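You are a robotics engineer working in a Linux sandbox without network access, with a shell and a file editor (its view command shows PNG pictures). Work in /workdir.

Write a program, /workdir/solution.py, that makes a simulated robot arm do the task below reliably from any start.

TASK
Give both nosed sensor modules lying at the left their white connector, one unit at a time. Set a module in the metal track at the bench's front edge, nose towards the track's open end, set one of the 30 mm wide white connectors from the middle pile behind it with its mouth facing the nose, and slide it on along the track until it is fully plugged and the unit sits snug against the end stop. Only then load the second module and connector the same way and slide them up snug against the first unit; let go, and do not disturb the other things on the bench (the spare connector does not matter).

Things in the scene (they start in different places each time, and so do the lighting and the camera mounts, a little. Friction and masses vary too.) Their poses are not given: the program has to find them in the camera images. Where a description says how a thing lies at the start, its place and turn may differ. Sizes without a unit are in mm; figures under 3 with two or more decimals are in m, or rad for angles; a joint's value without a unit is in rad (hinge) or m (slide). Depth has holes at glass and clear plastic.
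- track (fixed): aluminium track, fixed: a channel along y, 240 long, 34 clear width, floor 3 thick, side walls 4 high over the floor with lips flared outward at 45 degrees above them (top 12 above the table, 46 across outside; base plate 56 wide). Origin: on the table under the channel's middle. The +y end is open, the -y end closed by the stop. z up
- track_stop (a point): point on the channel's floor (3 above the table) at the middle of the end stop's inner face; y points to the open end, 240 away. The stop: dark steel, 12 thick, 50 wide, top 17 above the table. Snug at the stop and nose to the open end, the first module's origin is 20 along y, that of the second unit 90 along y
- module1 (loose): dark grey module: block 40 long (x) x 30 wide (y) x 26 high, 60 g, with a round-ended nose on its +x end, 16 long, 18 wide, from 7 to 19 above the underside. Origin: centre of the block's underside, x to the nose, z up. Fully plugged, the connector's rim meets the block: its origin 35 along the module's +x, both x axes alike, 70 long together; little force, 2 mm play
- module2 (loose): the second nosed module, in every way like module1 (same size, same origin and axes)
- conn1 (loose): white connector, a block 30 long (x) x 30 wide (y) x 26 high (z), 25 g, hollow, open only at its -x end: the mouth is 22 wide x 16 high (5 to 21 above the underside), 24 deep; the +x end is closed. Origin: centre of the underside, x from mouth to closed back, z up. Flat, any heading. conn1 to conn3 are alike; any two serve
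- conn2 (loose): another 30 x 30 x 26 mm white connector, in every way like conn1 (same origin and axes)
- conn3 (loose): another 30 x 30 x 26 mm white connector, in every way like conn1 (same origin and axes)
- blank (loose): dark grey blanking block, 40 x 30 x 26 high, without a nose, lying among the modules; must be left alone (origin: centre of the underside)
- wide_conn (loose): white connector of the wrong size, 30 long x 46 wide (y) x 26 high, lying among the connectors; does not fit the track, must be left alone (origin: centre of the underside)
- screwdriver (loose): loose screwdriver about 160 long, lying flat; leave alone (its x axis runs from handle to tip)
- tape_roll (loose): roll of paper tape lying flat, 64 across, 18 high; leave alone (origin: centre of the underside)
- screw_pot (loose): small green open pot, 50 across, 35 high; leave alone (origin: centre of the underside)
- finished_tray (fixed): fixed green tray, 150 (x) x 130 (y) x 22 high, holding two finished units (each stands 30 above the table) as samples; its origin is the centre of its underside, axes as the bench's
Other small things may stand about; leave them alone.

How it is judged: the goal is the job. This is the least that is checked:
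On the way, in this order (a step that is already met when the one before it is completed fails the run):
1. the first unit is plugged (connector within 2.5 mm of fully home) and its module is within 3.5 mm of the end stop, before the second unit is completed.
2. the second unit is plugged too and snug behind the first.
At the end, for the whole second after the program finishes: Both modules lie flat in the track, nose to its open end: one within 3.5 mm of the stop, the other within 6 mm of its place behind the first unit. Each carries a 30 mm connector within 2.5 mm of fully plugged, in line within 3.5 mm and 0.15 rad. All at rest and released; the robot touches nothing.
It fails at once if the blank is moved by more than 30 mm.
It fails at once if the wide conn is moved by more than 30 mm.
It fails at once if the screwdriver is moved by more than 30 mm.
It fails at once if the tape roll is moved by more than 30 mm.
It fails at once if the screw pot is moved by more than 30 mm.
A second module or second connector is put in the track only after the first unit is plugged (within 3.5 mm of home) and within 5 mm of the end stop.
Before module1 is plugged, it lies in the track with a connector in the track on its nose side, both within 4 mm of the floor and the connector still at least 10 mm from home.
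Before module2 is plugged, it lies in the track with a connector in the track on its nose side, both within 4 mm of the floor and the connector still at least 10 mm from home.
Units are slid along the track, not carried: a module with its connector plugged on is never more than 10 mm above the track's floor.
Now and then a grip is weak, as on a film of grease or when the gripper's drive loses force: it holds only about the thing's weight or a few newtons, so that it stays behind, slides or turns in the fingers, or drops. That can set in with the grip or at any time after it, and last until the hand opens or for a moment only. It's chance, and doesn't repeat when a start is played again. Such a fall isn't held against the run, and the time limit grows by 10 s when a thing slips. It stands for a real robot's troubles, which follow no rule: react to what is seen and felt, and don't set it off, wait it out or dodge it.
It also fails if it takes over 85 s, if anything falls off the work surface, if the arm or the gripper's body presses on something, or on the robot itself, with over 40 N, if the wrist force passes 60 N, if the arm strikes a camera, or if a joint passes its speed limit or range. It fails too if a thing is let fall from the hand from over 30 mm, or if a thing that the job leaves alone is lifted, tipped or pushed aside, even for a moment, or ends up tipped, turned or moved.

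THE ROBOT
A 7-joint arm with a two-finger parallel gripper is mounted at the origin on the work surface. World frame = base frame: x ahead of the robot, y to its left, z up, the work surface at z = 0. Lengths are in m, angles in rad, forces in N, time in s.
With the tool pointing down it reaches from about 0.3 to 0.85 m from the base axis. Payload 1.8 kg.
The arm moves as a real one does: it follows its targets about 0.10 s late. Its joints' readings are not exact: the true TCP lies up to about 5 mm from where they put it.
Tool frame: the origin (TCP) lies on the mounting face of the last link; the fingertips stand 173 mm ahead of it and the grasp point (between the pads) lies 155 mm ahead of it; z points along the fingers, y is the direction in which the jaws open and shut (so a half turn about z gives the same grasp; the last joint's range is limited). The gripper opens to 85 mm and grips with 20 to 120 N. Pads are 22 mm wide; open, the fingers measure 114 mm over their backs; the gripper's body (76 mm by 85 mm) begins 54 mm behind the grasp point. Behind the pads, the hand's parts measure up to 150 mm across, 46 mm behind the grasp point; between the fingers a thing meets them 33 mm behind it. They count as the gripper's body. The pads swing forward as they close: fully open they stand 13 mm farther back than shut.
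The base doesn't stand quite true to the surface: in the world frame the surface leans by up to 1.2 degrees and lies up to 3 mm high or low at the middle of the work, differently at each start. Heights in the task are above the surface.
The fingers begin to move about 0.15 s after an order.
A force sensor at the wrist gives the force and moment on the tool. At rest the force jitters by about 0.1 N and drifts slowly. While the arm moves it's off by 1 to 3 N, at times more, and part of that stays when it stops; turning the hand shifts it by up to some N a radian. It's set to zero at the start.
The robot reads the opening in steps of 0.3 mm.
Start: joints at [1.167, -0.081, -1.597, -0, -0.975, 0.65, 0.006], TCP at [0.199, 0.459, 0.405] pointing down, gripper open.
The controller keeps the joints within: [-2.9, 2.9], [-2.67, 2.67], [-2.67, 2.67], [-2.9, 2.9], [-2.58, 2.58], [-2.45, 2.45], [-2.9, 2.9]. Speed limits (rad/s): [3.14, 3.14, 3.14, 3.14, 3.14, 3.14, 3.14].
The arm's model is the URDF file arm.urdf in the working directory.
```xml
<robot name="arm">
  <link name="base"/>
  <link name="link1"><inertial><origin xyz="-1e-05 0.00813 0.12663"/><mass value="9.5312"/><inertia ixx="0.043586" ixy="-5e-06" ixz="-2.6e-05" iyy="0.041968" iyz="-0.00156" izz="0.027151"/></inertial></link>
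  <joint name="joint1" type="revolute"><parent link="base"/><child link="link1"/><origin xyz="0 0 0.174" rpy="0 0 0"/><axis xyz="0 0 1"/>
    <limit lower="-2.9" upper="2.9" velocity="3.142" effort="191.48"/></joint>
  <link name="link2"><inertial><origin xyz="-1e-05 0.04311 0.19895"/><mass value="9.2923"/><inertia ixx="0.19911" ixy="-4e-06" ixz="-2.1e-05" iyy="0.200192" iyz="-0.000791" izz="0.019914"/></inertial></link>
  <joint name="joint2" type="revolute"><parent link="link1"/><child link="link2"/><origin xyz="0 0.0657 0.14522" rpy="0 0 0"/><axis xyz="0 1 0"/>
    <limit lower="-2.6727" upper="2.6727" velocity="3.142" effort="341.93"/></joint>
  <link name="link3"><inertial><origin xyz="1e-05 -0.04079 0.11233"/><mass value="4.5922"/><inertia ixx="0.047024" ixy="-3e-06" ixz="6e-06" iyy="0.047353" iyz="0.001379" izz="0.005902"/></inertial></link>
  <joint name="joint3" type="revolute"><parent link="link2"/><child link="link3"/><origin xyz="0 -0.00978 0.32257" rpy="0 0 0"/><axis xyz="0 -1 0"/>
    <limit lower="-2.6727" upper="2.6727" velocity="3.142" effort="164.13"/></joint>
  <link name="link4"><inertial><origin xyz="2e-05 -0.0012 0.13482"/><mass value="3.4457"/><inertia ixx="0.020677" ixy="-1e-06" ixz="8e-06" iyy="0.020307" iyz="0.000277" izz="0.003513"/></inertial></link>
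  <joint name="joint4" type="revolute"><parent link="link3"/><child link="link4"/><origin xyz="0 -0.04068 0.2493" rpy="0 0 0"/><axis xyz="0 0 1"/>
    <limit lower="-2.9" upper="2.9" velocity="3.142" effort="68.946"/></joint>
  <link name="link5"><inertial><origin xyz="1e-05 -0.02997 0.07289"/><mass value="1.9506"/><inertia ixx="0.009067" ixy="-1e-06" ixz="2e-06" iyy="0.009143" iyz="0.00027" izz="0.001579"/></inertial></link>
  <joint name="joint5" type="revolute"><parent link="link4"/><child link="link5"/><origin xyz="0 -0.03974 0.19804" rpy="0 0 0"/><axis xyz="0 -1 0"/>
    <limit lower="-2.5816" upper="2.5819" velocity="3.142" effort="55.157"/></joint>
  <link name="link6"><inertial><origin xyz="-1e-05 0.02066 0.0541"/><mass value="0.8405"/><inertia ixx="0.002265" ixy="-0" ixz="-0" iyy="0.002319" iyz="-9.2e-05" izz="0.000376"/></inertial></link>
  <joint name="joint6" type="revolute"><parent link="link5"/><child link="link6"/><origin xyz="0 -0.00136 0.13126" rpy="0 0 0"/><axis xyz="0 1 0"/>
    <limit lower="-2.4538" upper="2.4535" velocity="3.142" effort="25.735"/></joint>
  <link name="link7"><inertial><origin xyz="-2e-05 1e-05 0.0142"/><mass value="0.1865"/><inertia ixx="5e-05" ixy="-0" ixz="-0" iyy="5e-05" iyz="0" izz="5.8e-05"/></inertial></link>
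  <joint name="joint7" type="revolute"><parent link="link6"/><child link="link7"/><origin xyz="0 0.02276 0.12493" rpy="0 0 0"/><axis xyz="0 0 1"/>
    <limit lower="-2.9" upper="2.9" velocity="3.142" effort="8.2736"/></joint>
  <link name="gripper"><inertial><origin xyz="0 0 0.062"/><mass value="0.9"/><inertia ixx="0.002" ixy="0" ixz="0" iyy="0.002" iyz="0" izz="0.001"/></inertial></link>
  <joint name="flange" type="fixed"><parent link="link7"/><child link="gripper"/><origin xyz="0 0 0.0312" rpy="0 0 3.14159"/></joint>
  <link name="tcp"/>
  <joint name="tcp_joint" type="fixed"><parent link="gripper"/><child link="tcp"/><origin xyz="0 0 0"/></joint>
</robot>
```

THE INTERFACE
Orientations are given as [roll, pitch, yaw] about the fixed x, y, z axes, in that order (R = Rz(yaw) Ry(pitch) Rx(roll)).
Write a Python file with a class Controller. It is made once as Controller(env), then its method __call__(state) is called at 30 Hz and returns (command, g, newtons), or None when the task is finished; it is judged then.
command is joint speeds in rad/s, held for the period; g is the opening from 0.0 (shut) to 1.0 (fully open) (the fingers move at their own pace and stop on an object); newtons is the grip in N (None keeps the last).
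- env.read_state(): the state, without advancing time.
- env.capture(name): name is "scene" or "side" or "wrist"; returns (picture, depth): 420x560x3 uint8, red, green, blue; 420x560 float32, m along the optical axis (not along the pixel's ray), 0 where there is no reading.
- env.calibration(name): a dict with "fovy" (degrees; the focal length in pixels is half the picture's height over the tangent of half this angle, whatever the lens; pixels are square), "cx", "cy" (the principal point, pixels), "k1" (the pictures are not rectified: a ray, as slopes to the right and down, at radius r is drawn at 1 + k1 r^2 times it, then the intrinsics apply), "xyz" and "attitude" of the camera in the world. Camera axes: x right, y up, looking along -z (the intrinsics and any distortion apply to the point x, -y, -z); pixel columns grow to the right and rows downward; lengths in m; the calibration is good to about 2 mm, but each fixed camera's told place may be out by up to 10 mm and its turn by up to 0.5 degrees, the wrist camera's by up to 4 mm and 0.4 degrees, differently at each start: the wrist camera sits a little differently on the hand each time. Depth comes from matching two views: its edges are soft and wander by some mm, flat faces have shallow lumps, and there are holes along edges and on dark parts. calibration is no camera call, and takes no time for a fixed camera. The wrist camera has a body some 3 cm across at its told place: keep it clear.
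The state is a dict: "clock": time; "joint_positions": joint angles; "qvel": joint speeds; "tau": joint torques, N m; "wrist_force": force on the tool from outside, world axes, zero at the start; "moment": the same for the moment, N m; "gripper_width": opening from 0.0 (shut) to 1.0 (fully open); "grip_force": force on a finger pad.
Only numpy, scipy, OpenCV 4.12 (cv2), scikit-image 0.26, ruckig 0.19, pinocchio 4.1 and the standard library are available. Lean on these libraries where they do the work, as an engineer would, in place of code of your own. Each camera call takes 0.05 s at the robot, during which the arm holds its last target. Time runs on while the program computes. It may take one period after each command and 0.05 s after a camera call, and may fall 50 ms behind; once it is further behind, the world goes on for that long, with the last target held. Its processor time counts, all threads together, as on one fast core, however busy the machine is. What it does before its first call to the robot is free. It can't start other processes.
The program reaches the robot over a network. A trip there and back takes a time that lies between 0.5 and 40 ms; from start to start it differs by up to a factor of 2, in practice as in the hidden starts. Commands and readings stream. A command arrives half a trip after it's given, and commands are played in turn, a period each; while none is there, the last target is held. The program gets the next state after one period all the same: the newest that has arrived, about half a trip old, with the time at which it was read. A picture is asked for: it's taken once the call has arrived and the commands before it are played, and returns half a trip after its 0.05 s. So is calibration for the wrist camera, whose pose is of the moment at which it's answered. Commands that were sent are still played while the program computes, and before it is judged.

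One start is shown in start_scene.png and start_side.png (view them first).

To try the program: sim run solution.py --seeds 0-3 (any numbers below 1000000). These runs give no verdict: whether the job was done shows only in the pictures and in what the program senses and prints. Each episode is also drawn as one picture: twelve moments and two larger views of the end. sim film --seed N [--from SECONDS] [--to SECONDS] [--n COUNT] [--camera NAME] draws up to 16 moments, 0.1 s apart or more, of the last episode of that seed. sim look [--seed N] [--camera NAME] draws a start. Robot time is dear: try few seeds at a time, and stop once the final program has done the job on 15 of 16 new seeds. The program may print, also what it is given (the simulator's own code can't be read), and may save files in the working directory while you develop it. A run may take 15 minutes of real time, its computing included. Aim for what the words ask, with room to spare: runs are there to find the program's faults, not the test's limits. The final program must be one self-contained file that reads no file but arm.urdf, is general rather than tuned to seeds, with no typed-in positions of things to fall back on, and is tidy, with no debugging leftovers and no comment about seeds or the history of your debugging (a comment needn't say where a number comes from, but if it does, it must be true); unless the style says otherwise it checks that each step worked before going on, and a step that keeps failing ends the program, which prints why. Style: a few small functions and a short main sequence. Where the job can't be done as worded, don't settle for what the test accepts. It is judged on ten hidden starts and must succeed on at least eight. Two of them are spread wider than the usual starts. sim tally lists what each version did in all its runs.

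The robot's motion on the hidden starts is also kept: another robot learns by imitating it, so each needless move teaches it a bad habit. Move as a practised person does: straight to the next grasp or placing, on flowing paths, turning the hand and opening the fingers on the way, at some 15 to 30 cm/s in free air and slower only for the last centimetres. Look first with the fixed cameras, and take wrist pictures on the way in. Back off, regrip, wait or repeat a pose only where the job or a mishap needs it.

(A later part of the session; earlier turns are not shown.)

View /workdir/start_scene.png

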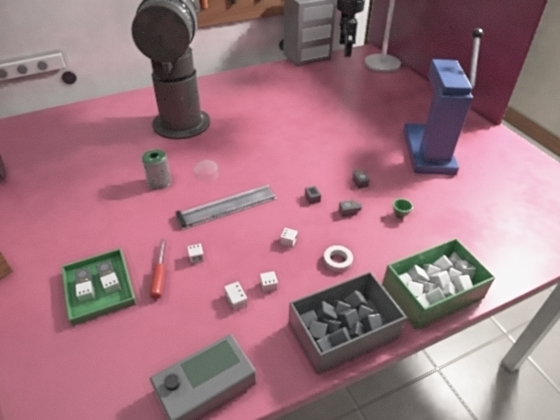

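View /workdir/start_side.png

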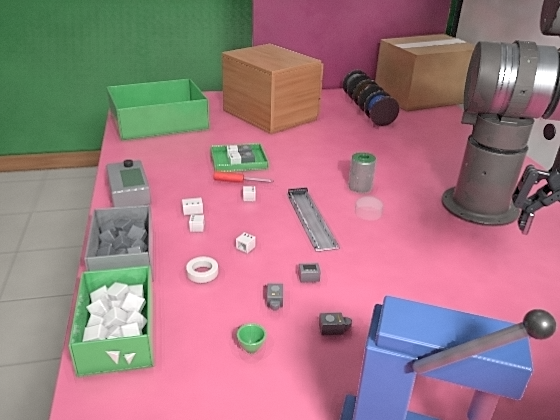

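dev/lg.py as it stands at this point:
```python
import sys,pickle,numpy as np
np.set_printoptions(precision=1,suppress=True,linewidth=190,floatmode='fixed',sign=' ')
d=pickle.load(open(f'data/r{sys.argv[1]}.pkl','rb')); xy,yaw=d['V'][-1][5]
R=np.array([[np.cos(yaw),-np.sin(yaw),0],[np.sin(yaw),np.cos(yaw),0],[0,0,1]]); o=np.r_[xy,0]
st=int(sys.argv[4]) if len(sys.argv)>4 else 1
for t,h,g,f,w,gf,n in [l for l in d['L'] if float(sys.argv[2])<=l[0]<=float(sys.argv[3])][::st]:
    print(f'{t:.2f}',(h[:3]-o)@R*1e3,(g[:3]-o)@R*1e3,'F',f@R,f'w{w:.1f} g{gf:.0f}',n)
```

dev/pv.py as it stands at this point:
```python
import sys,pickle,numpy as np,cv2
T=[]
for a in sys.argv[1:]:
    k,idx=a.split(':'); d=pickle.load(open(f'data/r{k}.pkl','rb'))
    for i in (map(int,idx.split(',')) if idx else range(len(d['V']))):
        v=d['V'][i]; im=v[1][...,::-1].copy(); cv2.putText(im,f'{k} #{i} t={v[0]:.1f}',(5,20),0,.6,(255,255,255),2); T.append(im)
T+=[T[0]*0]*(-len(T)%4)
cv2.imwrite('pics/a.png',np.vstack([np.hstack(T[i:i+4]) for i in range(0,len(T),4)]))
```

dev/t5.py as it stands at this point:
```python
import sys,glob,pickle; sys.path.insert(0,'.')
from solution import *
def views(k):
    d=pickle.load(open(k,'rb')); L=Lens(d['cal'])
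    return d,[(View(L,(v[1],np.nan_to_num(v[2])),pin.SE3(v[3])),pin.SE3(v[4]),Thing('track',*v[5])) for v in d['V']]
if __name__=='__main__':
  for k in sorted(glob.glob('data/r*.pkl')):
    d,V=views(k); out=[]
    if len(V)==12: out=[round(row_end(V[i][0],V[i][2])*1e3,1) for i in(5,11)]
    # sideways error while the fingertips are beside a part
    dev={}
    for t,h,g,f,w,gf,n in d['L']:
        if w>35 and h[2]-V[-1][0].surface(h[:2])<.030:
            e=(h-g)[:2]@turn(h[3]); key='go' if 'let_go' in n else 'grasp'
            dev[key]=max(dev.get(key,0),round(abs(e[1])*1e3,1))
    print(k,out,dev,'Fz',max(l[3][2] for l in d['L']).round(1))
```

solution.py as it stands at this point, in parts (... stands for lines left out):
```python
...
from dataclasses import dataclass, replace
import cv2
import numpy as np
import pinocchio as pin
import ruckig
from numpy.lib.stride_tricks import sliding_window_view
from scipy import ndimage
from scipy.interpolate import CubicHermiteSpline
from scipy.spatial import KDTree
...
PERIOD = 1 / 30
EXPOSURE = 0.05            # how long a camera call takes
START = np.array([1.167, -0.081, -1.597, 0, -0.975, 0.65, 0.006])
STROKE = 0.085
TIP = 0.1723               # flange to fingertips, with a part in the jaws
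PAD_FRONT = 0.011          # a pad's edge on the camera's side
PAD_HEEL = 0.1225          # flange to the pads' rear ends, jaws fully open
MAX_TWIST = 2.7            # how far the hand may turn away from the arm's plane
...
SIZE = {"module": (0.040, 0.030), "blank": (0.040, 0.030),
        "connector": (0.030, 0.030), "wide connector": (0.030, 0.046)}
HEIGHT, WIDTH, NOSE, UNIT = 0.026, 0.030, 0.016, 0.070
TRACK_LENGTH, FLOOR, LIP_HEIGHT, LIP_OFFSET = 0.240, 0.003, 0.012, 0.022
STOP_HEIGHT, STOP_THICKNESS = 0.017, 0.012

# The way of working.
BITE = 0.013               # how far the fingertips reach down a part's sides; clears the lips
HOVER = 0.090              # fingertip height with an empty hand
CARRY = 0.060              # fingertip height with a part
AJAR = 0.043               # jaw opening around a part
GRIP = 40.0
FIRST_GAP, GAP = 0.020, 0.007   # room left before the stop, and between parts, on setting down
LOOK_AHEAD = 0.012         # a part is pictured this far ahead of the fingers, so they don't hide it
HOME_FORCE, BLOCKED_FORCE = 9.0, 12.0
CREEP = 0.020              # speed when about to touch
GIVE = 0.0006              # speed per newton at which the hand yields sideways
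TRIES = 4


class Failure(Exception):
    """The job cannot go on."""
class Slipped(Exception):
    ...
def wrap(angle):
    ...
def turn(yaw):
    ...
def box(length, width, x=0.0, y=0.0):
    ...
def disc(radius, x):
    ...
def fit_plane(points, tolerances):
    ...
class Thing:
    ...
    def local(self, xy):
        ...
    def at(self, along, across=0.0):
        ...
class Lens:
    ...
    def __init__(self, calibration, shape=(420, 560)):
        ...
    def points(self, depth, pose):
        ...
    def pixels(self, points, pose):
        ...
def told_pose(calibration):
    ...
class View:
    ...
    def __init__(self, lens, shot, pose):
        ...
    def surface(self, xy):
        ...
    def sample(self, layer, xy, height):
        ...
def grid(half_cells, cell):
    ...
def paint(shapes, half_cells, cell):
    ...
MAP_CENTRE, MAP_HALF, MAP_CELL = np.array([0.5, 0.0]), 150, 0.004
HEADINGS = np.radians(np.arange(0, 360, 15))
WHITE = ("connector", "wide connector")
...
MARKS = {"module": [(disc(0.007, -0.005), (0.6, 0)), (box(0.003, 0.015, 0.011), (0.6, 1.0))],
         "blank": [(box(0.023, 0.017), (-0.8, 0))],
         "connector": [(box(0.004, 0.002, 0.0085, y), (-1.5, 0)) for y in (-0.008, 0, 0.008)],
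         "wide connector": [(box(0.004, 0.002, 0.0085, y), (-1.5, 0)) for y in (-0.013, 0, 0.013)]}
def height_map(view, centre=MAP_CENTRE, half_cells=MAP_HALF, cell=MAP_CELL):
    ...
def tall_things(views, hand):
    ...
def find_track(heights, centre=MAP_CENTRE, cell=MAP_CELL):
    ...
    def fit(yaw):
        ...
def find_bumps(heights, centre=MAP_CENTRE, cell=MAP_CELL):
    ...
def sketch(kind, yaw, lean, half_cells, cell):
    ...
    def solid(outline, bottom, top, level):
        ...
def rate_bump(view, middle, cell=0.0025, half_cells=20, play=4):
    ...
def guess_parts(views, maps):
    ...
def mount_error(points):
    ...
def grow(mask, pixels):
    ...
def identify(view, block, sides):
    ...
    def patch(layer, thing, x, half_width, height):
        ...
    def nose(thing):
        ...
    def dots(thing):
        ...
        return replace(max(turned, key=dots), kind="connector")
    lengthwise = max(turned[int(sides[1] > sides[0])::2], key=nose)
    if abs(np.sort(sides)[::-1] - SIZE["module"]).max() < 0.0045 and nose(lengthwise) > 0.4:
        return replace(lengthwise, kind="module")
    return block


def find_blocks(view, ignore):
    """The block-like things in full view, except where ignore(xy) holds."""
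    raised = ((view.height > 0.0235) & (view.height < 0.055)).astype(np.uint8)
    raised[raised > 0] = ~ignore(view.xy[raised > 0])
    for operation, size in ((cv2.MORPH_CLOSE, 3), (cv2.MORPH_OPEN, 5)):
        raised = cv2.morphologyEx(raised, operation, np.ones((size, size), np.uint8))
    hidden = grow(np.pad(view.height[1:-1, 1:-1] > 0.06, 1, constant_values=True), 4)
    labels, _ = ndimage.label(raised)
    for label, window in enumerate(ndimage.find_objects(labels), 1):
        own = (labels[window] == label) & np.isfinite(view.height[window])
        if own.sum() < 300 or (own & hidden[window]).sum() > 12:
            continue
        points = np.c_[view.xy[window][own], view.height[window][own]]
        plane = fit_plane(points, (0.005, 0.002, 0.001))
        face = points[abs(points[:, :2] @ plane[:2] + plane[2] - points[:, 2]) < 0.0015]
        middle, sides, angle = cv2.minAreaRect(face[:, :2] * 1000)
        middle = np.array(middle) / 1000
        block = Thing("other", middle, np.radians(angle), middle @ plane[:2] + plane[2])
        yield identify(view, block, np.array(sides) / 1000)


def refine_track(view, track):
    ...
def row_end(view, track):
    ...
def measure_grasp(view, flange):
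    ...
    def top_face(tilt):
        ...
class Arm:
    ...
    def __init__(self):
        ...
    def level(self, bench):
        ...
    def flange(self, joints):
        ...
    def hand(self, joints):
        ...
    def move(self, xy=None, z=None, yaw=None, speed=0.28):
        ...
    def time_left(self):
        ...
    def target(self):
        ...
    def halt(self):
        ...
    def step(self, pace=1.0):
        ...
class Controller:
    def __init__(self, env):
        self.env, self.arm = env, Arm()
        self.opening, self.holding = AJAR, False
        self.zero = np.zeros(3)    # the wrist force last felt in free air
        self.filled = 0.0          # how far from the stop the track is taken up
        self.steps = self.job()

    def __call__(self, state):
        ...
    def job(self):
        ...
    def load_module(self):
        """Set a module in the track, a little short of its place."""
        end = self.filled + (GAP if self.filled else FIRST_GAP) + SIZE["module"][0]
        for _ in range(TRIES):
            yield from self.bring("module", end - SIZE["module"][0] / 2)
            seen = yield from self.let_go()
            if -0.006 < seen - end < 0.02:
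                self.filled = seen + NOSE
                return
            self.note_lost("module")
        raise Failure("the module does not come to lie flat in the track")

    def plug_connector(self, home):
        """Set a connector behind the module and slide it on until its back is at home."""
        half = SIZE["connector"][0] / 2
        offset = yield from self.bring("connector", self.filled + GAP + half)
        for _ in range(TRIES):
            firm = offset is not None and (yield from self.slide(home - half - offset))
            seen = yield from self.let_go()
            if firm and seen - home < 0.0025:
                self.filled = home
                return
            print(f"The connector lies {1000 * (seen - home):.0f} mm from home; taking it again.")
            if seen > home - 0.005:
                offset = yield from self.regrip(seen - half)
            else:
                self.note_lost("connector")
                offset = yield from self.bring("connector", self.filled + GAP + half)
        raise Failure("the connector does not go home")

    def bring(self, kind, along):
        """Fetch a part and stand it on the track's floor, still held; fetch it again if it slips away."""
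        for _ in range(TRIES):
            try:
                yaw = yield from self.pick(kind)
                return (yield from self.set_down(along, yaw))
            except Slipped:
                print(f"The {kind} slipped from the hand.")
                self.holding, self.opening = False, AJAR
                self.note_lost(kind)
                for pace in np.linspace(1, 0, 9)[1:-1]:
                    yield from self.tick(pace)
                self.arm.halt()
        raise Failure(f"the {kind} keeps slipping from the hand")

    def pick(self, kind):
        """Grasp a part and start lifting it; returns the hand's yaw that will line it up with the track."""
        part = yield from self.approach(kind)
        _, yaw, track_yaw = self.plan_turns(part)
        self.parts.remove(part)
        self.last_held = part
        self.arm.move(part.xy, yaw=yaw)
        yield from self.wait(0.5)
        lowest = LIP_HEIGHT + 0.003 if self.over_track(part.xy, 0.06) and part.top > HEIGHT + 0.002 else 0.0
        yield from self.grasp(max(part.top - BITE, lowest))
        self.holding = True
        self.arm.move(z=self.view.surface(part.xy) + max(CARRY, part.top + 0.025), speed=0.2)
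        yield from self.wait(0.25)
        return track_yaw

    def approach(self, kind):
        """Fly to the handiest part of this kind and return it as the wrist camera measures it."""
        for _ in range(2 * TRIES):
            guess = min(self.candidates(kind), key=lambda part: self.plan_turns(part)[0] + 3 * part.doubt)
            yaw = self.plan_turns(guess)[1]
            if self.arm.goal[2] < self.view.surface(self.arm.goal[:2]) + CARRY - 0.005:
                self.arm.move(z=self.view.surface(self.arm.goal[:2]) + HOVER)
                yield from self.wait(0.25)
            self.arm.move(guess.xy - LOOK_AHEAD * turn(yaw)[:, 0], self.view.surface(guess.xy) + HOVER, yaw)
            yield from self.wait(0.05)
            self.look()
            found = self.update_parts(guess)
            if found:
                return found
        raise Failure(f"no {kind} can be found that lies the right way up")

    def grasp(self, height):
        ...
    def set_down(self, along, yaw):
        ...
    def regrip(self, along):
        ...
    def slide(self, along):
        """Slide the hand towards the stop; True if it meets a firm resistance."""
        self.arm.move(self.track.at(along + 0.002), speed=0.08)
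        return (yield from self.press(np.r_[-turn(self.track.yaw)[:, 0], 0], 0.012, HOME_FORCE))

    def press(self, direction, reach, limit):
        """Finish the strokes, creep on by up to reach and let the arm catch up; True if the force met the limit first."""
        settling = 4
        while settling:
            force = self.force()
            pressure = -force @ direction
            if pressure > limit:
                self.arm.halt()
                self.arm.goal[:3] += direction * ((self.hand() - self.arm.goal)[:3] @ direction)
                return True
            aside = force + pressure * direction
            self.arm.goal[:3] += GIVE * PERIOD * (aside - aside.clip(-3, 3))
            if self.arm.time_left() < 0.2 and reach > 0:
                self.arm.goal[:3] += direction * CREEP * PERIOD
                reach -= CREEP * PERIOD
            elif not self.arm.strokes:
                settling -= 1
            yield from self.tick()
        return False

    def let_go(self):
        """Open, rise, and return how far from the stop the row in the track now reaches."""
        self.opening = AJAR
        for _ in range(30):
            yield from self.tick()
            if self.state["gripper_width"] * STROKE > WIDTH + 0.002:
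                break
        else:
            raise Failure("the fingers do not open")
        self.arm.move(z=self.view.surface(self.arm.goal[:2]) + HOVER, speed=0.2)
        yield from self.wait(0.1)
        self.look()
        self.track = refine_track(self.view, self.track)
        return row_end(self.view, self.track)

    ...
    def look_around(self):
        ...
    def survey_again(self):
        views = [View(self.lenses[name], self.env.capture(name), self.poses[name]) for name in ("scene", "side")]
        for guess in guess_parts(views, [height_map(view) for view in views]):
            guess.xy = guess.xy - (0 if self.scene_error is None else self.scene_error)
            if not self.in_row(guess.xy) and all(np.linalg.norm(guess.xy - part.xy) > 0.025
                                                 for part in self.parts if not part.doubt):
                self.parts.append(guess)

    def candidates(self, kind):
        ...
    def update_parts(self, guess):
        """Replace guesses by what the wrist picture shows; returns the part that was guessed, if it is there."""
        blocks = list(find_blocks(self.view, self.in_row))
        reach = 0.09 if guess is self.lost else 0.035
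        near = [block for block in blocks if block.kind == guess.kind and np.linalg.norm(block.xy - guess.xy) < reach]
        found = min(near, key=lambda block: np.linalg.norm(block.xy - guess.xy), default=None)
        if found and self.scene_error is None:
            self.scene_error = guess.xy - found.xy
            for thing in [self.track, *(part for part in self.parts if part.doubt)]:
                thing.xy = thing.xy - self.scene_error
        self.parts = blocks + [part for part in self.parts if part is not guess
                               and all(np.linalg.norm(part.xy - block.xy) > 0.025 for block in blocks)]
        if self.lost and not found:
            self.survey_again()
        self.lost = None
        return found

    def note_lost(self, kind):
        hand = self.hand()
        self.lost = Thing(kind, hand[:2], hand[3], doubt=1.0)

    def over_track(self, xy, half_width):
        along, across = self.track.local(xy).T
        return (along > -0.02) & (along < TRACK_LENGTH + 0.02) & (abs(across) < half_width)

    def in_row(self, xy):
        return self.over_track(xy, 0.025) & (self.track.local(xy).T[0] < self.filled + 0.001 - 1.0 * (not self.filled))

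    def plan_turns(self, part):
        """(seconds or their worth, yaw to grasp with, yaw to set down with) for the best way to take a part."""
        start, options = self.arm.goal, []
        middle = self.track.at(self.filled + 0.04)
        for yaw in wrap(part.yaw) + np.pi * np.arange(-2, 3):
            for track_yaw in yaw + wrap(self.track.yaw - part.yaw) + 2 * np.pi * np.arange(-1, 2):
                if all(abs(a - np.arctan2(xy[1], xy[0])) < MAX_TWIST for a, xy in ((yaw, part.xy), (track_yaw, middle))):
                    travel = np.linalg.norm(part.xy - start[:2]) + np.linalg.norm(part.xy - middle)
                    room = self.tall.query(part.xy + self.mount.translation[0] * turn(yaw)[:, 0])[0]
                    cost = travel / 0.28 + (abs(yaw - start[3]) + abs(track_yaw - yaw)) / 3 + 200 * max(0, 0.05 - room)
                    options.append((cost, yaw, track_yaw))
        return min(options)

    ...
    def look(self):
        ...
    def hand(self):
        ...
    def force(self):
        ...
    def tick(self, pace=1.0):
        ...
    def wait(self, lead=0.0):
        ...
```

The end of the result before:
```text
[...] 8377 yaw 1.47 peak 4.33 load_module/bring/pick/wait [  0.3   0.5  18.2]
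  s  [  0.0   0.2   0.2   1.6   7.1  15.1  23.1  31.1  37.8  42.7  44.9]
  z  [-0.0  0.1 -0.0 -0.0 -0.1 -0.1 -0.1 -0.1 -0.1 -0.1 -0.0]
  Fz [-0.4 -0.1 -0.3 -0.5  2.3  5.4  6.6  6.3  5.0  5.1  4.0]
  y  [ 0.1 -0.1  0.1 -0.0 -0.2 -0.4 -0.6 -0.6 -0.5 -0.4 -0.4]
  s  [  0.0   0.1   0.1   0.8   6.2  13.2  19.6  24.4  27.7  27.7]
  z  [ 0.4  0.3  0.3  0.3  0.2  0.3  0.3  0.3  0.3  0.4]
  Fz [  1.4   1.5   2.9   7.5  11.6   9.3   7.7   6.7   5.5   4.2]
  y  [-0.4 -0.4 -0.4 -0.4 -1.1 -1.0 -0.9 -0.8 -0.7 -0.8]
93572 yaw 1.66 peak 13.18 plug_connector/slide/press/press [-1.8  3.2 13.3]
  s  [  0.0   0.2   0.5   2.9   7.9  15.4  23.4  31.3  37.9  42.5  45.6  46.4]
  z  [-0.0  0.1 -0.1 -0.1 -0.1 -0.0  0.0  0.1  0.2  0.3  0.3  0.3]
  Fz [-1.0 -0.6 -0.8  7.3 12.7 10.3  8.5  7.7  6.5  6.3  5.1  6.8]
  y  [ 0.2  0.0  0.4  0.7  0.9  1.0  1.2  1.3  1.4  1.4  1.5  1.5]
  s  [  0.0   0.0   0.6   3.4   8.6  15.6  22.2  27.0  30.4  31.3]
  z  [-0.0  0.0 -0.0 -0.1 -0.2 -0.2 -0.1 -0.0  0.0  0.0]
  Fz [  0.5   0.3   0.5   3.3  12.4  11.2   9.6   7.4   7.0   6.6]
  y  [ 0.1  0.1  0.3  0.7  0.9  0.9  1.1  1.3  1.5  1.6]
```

```bash
cd /workdir; python - <<'E'
s=open('solution.py').read()
def rep(a,b,new):
    global s
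    i=s.index(a); j=s.index(b,i) if b else len(s); s=s[:i]+new+s[j:]
def sub(a,b):
    global s
    assert a in s,a
    s=s.replace(a,b)
sub("AJAR = 0.043               # jaw opening around a part","AJAR, RELEASE = 0.043, 0.048    # jaw opening to take a part, and to leave it")
sub("FIRST_GAP, GAP = 0.020","FIRST_GAP, GAP = 0.015")
sub("        self.opening = AJAR\n        for _ in range(30)","        self.opening = RELEASE\n        for _ in range(30)")
sub("if -0.006 < seen - end < 0.02:","if abs(seen - end) < 0.009:")
sub("firm and seen - home < 0.0025","firm and abs(seen - home) < 0.003")
sub('''"""Slide the hand towards the stop; True if it meets a firm resistance."""''','''"""Slide the hand towards the stop; True if it meets a firm resistance at this place."""''')
sub("        return (yield from self.press(np.r_[-turn(self.track.yaw)[:, 0], 0], 0.012, HOME_FORCE))\n","""        stopped = yield from self.press(np.r_[-turn(self.track.yaw)[:, 0], 0], 0.012, HOME_FORCE)
        return stopped and abs(self.track.local(self.hand()[:2])[0] - along) < 0.003
""")
sub("""            if pressure > limit:
""","""            aside = force + pressure * direction
            if pressure > limit + min(DRAG * np.linalg.norm(aside), limit):
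""")
sub("""                return True
            aside = force + pressure * direction
""","""                return True
""")
sub("CREEP = 0.020 ","DRAG = 0.4                 # share of a sideways force that may show as friction\nCREEP = 0.020 ")
sub("        self.last_held = part\n","        self.flip = part.yaw - yaw\n")
sub("hand[:2], hand[3], doubt=1.0","hand[:2], hand[3] + self.flip, doubt=1.0")
sub("        self.zero = np.zeros(3)","        self.flip = 0.0            # the held part's yaw less the hand's\n        self.zero = np.zeros(3)")
sub("""        for _ in range(2 * TRIES):
""","""        self.opening = AJAR
        for _ in range(2 * TRIES):
""")
sub("self.holding, self.opening = False, AJAR","self.holding, self.opening = False, AJAR")
sub('def find_blocks(view, ignore):\n    """The block-like things in full view, except where ignore(xy) holds."""','def find_blocks(view, track, filled):\n    """The block-like things in full view, but for those in the filled stretch of the track."""')
sub("~ignore(view.xy[raised > 0])","~in_track(track, view.xy[raised > 0], filled)")
sub("""        yield identify(view, block, np.array(sides) / 1000)
""","""        standing = block.top - FLOOR * in_track(track, middle, TRACK_LENGTH, 0.008)
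        on_its_side = abs(standing - WIDTH) < 0.0015 and np.hypot(*plane[:2]) < 0.05
        yield block if on_its_side else identify(view, block, np.array(sides) / 1000)
""")
sub('''def grow(''','''def in_track(track, xy, length, half_width=0.025):
    along, across = track.local(xy).T
    return (along > 0) & (along < length) & (abs(across) < half_width)


def grow(''')
rep("    def over_track","    def plan_turns","")
sub("self.over_track(part.xy, 0.06) and part.top > HEIGHT + 0.002","in_track(self.track, part.xy, TRACK_LENGTH + 0.02, 0.055)")
sub("not self.in_row(guess.xy) and","not in_track(self.track, guess.xy, self.filled) and")
sub("find_blocks(self.view, self.in_row)","find_blocks(self.view, self.track, self.filled + 0.001)")
open('solution.py','w').write(s)
E
cat > dev/inject.py <<'E'


_D=Controller
class Controller(_D):
    """Test only: lets go of two of the four parts at random moments."""
    def __init__(s,env):
        super().__init__(env); s.n=0; s.t0=None; s.plan=None
    def __call__(s,st):
        r=super().__call__(st)
        if r is None: return r
        if s.plan is None:
            g=np.random.default_rng(int(s.track.xy[0]*1e3)+int(s.mount.translation[0]*1e7))
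            s.plan={k:g.uniform(0,2.6) for k in (g.integers(1,3),g.integers(4,6))}
        if s.holding and s.t0 is None: s.t0=st['clock']; s.n+=1
        if not s.holding: s.t0=None
        if s.t0 and s.n in s.plan and 0<st['clock']-s.t0-s.plan[s.n]<.2:
            if st['clock']-s.t0-s.plan[s.n]<.034: s.P('INJECT at track-local',s.track.local(s.hand()[:2])*1e3,s.hand()[2]*1e3)
            return r[0],.0315/.085,r[2]
        return r
_fb=find_blocks
def find_blocks(v,t,f):
    for b in _fb(v,t,f):
        if abs(b.top-.026)>.0007: print('    block',b.kind,round(b.top*1e3,1),np.round(t.local(b.xy)*1e3))
        yield b
E
cat > dev/inj.sh <<'E'
cd /workdir; cat solution.py dev/tail.py dev/inject.py > dev/dbg_drop.py; sim run dev/dbg_drop.py --seeds $1 | grep -v '^        track\|drawn\|printed'
E
bash dev/inj.sh 10-15
```

```text
seed 10: ran (27.36 s, 0.78 s of it while the program computed)
  peaks (forces smoothed over 0.04 s; joint_speed as a share of its limit): {'wrist_N': 15.98, 'joint_speed': 0.69}
        block other 33.8 [474. -88.]
    [2.59] look module doubt 0.17 off [-0.37 -4.1 ] 49.09 top 25.86
        grasp [ 0.2 13.6  0. ]
    [7.42] press False past -0.34 lat -0.23
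    [8.32] row 57.06 hand 34.93 cam 1
    [9.68] look connector doubt 0.1 off [ 2.89 -0.63] -4.41 top 26.06
    [11.43] INJECT at track-local [ 211.17 -113.71] 56.33
    The connector slipped from the hand.
    [12.69] look connector doubt 1.0 off [49.75 39.34] 60.07 top 26.01
        grasp [-0.1 14.3  0. ]
    [16.87] press False past -0.01 lat 0.28
    [17.97] press True past 3.37 lat 1.12
    [18.87] row 69.38 hand 53.75 cam 1
    Unit 1 is plugged and snug.
    [20.85] look module doubt 0.59 off [-1.05 -5.7 ] 4.27 top 26.01
    [23.13] INJECT at track-local [398.9    8.77] 66.3
    The module slipped from the hand.
        block other 30.1 [301.  19.]
    [24.40] look module doubt 1.0 NOT FOUND
    [25.71] look module doubt 2.41 NOT FOUND
    Stopped: no module is left that lies the right way up.
    id 76354
seed 11: ran (16.95 s, 0.75 s of it while the program computed)
  peaks (forces smoothed over 0.04 s; joint_speed as a share of its limit): {'wrist_N': 15.27, 'joint_speed': 0.66}
        block other 33.8 [593. -74.]
    [2.53] look module doubt 0.2 off [12.03 10.05] -9.41 top 26.15
        grasp [-0.2 13.8  0. ]
    [7.23] press False past -0.44 lat -0.5
    [8.13] row 56.28 hand 35.32 cam 1
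        block other 24.8 [  26. -170.]
    [9.32] look connector doubt 0.1 off [ 1.23 -3.32] -5.71 top 25.99
        grasp [ 0.2 13.7  0. ]
    [13.28] press False past -0.13 lat -0.04
    [14.42] press True past 3.22 lat 0.95
    [15.32] row 68.83 hand 53.97 cam -1
    Unit 1 is plugged and snug.
    Stopped: no module is left that lies the right way up.
    id 26445
seed 12: ran (46.74 s, 1.06 s of it while the program computed)
  peaks (forces smoothed over 0.04 s; joint_speed as a share of its limit): {'wrist_N': 47.78, 'joint_speed': 0.58}
    [2.61] look module doubt 0.12 off [0.25 2.65] 3.21 top 25.94
        grasp [-0.3 13.7  0. ]
    [6.82] press False past -0.33 lat -0.39
    [7.72] row 54.81 hand 35.3 cam 1
    [8.73] look connector doubt 0.1 off [-0.23 -0.5 ] 2.45 top 25.96
    [10.32] INJECT at track-local [ 154.53 -108.52] 27.08
    The connector slipped from the hand.
    [11.58] look connector doubt 1.0 off [46.11 16.12] 41.54 top 25.95
        grasp [ 1.3 13.2  0. ]
    [16.72] press False past -0.18 lat -0.21
    [17.85] press True past 2.93 lat 1.04
    [18.75] row 68.98 hand 55.42 cam -1
    Unit 1 is plugged and snug.
    [20.87] look module doubt 0.46 off [-2.76  1.62] 3.41 top 26.15
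        grasp [ 0.6 13.6  0. ]
    [25.41] press False past -0.29 lat -0.35
    [26.31] row 116.85 hand 97.45 cam -1
    [27.56] look connector doubt 0.0 off [1.52 1.43] -0.02 top 26.12
    [30.18] INJECT at track-local [162.04  -7.61] 68.51
        grasp [ 0.4 13.4  0. ]
    The connector slipped from the hand.
        block other 33.0 [162.   1.]
    [31.52] look connector doubt 1.0 NOT FOUND
        block other 24.8 [ -22. -165.]
    [32.96] look connector doubt 0.1 off [ 3.02 -2.53] 10.22 top 26.05
        grasp [-0.2 14.2  2. ]
    [36.33] press True past -29.15 lat -0.86
    [37.10] row 116.92 hand 154.63 cam -1
    The connector lies -23 mm from home; taking it again.
    [37.48] look connector doubt 1.0 NOT FOUND
    [39.36] look connector doubt 14.33 NOT FOUND
    [40.42] look connector doubt 0.3 NOT FOUND
    [41.77] look connector doubt 5.46 NOT FOUND
    [42.90] look connector doubt 5.65 NOT FOUND
    [44.05] look connector doubt 10.33 NOT FOUND
    [45.20] look connector doubt 14.36 NOT FOUND
    Stopped: no connector is left that lies the right way up.
    id 2108
seed 13: ran (35.77 s, 0.89 s of it while the program computed)
  peaks (forces smoothed over 0.04 s; joint_speed as a share of its limit): {'wrist_N': 15.77, 'joint_speed': 0.62}
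    [2.54] look module doubt 0.17 off [2.54 4.73] 1.8 top 25.91
        grasp [-0.4 13.8  0. ]
    [6.81] press False past -0.45 lat -0.33
    [7.71] row 57.02 hand 34.88 cam 1
    [8.99] look connector doubt 0.1 off [ 2.16 -1.78] 7.97 top 25.92
        grasp [-0.1 13.6  0. ]
    [12.79] press False past -0.02 lat 0.06
    [13.79] press True past 1.93 lat 1.34
    [14.69] row 69.74 hand 55.13 cam 1
    Unit 1 is plugged and snug.
        block other 33.5 [ 546. -134.]
    [16.61] look module doubt 0.12 off [1.58 0.32] -0.44 top 26.06
        grasp [-0.8 13.7  0. ]
    [21.02] press False past 0.01 lat 0.19
    [21.92] row 115.86 hand 96.16 cam -1
    [23.13] look connector doubt 0.0 off [-0.45 -2.73] -0.36 top 26.04
    [26.25] INJECT at track-local [205.11 -17.5 ] 65.03
    The connector slipped from the hand.
        block other 33.0 [196.   0.]
    [27.48] look connector doubt 1.0 NOT FOUND
        block other 24.9 [ -30. -215.]
    [28.71] look connector doubt 0.0 off [ 0.95 -1.3 ] 0.91 top 26.04
        grasp [-0.3 13.7  0. ]
    [32.45] press False past 0.01 lat 0.17
    [33.42] press True past 1.82 lat -0.5
    [34.32] row 140.67 hand 125.51 cam 1
    Unit 2 is plugged and snug.
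    id 53682
seed 14: ran (34.87 s, 0.58 s of it while the program computed)
  peaks (forces smoothed over 0.04 s; joint_speed as a share of its limit): {'wrist_N': 21.53, 'joint_speed': 0.72}
    [2.73] look module doubt 0.21 off [ 3.2 -0.2] 1.17 top 25.92
        grasp [-0.  13.3  0. ]
    [7.17] press False past -0.28 lat -0.28
    [8.07] row 56.94 hand 35.01 cam 1
    [9.18] look connector doubt 0.0 off [ 0.49 -0.1 ] 0.5 top 25.98
        grasp [-0.1 13.7  0. ]
    [12.88] press False past 0.01 lat 0.2
    [14.12] press True past 5.14 lat 0.66
    [15.02] row 70.2 hand 51.96 cam 1
    The connector lies 0 mm from home; taking it again.
    [16.87] press True past 2.48 lat -0.4
    [17.77] row 69.78 hand 54.52 cam 1
    Unit 1 is plugged and snug.
    [20.39] look module doubt 4.59 off [ 0.51 -0.45] -20.16 top 26.11
        grasp [ 0.1 13.7  0. ]
    [25.36] press False past -0.24 lat -0.23
    [26.26] row 116.55 hand 96.9 cam 1
    [27.58] look connector doubt 0.1 off [ 2.05 -2.22] 1.52 top 26.06
        grasp [-0.5 13.2  0. ]
    [31.58] press False past 0.15 lat 0.51
    [32.52] press True past 1.59 lat 1.42
    [33.42] row 140.16 hand 125.89 cam 1
    Unit 2 is plugged and snug.
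    id 51949
seed 15: ran (22.99 s, 0.91 s of it while the program computed)
  peaks (forces smoothed over 0.04 s; joint_speed as a share of its limit): {'wrist_N': 12.43, 'joint_speed': 0.63}
        block other 33.9 [471. -49.]
    [2.72] look module doubt 0.13 off [ 8.3  -3.58] 6.57 top 25.94
    [5.21] INJECT at track-local [243.45 -53.6 ] 71.04
    The module slipped from the hand.
        block other 29.8 [151. -92.]
    [6.47] look module doubt 1.0 NOT FOUND
    [8.03] look module doubt 0.0 off [-0.2   1.09] -0.79 top 26.03
        grasp [ 0.3 13.7  0. ]
    [12.22] press False past -0.39 lat -0.39
    [13.12] row 53.85 hand 35.2 cam -1
        block other 29.8 [148. -89.]
    [14.31] look connector doubt 0.0 off [1.15 0.03] 0.68 top 26.04
        grasp [ 1.1 13.2  0. ]
    [18.07] press False past -0.22 lat -0.19
    [19.21] press True past 3.57 lat -0.46
    [20.11] row 68.5 hand 54.5 cam -1
    Unit 1 is plugged and snug.
        block other 29.9 [148. -89.]
    [21.43] look module doubt 24.21 NOT FOUND
    Stopped: no module is left that lies the right way up.
    id 24632
6 run
```

```bash
cd /workdir; python dev/lg.py 2108 35.9 36.8 2; cat > dev/t7.py <<'E'
import sys; sys.path.insert(0,'dev')
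from t5 import *
import solution
np.set_printoptions(precision=1,suppress=True,linewidth=170)
R=[]
_i=solution.identify
def patch(view,layer, thing, x, hw, height):
    spots = np.dstack(np.meshgrid(x + np.linspace(-0.002, 0.002, 5), np.linspace(-hw, hw, 15)))
    return view.sample(layer, thing.xy + spots @ turn(thing.yaw).T, height)
def idf(v,b,s):
    r=_i(v,b,s); c=0
    if r.kind=='connector': p=patch(v,v.picture,r,.0085,.01,r.top).mean(2); c=p.std()/p.mean()
    if r.kind=='module': p=patch(v,v.picture,r,.011,.006,r.top).mean((0,1)); q=patch(v,v.picture,r,-.016,.006,r.top).mean((0,1)); c=(p[1]-p[2]-q[1]+q[2])/p.mean()
    R.append((r.kind,max(s)*1e3,min(s)*1e3,r.top*1e3,c,cur,np.linalg.norm(r.xy-v.pose.translation[:2])*1e3)); return r
solution.identify=idf
for k in sorted(glob.glob('data/r*.pkl')):
    d,V=views(k)
    for i,(v,f,t) in enumerate(V):
        cur=f'{k[6:-4]}:{i}'; list(find_blocks(v,t,.24))
for k in('module','connector','other'):
    r=[x for x in R if x[0]==k]; A=np.array([x[1:5] for x in r]); print(k,len(r)); print(np.percentile(A*[1,1,1,100],[0,2,10,50,90,98,100],axis=0))
print(*[(x[5],np.array(x[1:4]+x[6:])) for x in R if x[5].startswith('26445') and x[0]=='other'],sep='\n')
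print(*[(x[0],x[5],round(x[4],3)) for x in sorted([x for x in R if x[0]!='other'],key=lambda x:x[4])[:8]],sep='\n')
E
python dev/t7.py; python dev/pv.py 26445:0,3 2108:12,13 24632:1 76354:8 53682:10,14
```

View /workdir/pics/a.png

```text
35.93 [154.3  -1.4  68.7] [154.7  -0.1  63.1] F [ 0.2  0.0 -0.0] w28.9 g42 plug_connector/bring/set_down/wait
36.00 [154.5  -1.6  67.8] [154.7  -0.1  62.0] F [ 0.4  0.2 -0.6] w28.9 g42 plug_connector/bring/set_down/wait
36.07 [154.7  -2.1  67.7] [154.7  -0.1  59.3] F [ 0.5  0.2  0.3] w28.9 g42 plug_connector/bring/set_down/wait
36.13 [154.5  -3.0  66.0] [154.7  -0.1  55.0] F [ 0.3 -0.7 -0.2] w28.9 g42 plug_connector/bring/set_down/wait
36.20 [154.6  -2.2  61.8] [154.7  -0.1  49.0] F [ 1.0 -0.7  1.5] w28.9 g42 plug_connector/bring/set_down/wait
36.27 [154.7  -1.2  55.9] [154.7  -0.1  42.2] F [ 1.2 -0.8  0.0] w28.9 g42 plug_connector/bring/set_down/wait
36.33 [154.6  -1.0  51.0] [154.7  -0.1  51.0] F [  2.4   6.3  21.1] w28.9 g45 plug_connector/let_go/let_go
36.40 [154.4  -2.3  50.8] [154.7  -0.1  51.0] F [  0.0  10.6  56.8] w28.9 g50 plug_connector/let_go/let_go
36.47 [154.6  -2.2  50.9] [154.7  -0.1  51.0] F [-0.5  5.5 29.9] w28.9 g46 plug_connector/let_go/let_go
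36.53 [154.8  -1.9  48.9] [154.7  -0.1  51.0] F [ 0.9 -1.7  0.7] w34.8 g0 plug_connector/let_go/let_go/wait
36.60 [ 154.6    1.9   47.3] [154.7  -0.1  51.9] F [-0.2  2.1 -1.3] w44.3 g0 plug_connector/let_go/let_go/wait
36.67 [154.7  -1.8  49.6] [154.7  -0.1  55.2] F [ 0.7 -1.5  1.5] w47.9 g0 plug_connector/let_go/let_go/wait
36.73 [ 154.6    1.2   48.7] [154.7  -0.1  61.6] F [ 0.6 -0.0 -0.5] w47.9 g0 plug_connector/let_go/let_go/wait
36.80 [ 154.4    5.1   50.3] [154.7  -0.1  70.0] F [ 1.3  1.3 -0.2] w47.9 g0 plug_connector/let_go/let_go/wait
module 37
[[38.6 28.2 25.8 21.2]
 [38.8 28.2 25.9 21.3]
 [38.9 28.3 25.9 22.1]
 [39.8 28.7 26.1 25.7]
 [40.6 29.6 26.2 26.9]
 [41.2 30.4 26.2 28.1]
 [41.3 30.6 26.2 28.1]]
connector 106
[[29.2 28.  25.8 18.6]
 [29.4 28.1 25.8 22.7]
 [29.5 28.4 25.9 31.3]
 [31.  29.8 26.  41.2]
 [32.2 30.9 26.1 52.7]
 [32.6 31.3 26.2 57.4]
 [33.  31.8 26.3 59.2]]
other 81
[[38.2 16.  24.8  0. ]
 [38.7 16.1 24.8  0. ]
 [39.5 17.2 25.   0. ]
 [46.7 30.3 26.1  0. ]
 [76.8 46.9 33.4  0. ]
 [77.8 48.  33.9  0. ]
 [78.4 49.  34.   0. ]]
('26445:0', array([48.1, 48.1, 33.8, 73.2]))
('26445:0', array([ 39.1,  29.2,  26.3, 117.5]))
('26445:0', array([ 39.8,  30.2,  26.1, 130.5]))
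('26445:2', array([ 77.4,  16.1,  25. , 190.9]))
('26445:3', array([46.7, 30.1, 26.1, 72.9]))
('26445:3', array([ 76.8,  16.4,  24.8, 137.3]))
('26445:5', array([ 77.4,  16. ,  24.9, 174.2]))
('connector', '24632:4', np.float32(0.186))
('module', '29623:0', np.float32(0.212))
('module', '53682:6', np.float32(0.213))
('module', '24632:0', np.float32(0.214))
('module', '24632:2', np.float32(0.22))
('module', '93572:6', np.float32(0.221))
('module', '77716:6', np.float32(0.222))
('connector', '8160:2', np.float32(0.223))
Traceback (most recent call last):
  File "/workdir/dev/pv.py", line 6, in <module>
    v=d['V'][i]; im=v[1][...,::-1].copy(); cv2.putText(im,f'{k} #{i} t={v[0]:.1f}',(5,20),0,.6,(255,255,255),2); T.append(im)
      ~~~~~~^^^
IndexError: list index out of range
```

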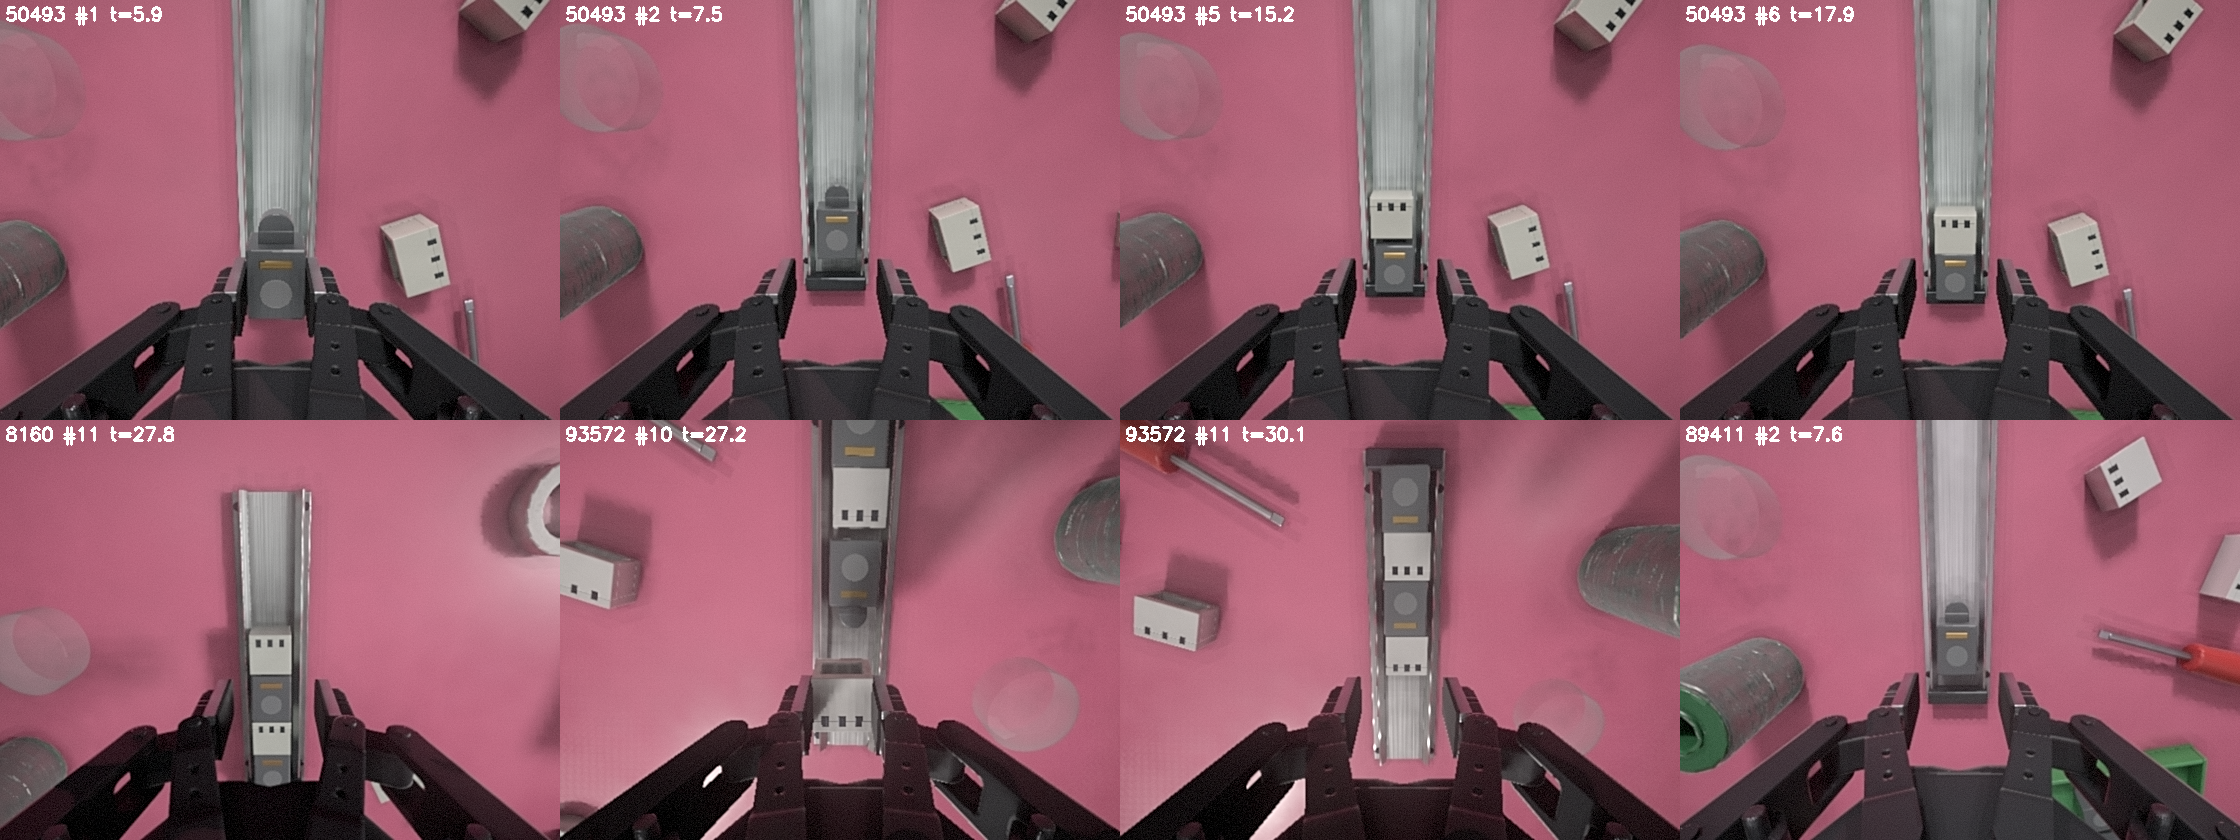

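```bash
cd /workdir; python dev/pv.py 26445:0 2108:12,13 24632:1,2 76354:8 53682:10 76354:0
```

View /workdir/pics/a.png

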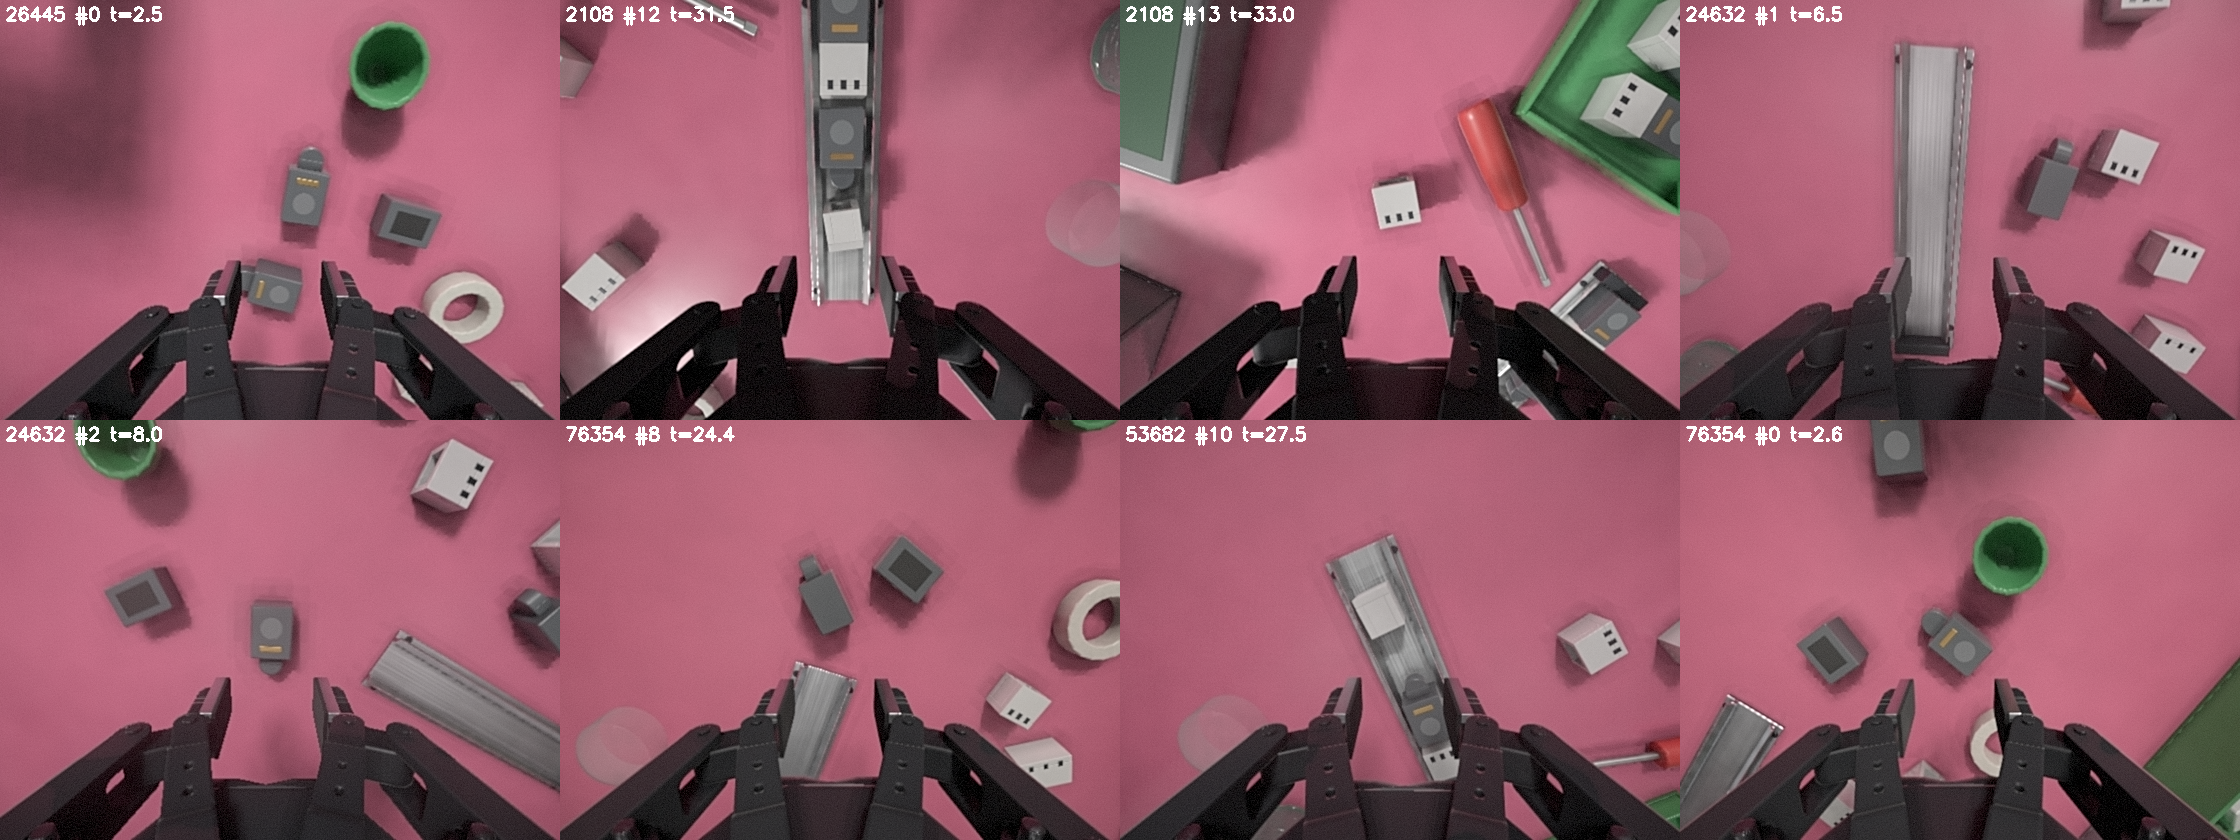

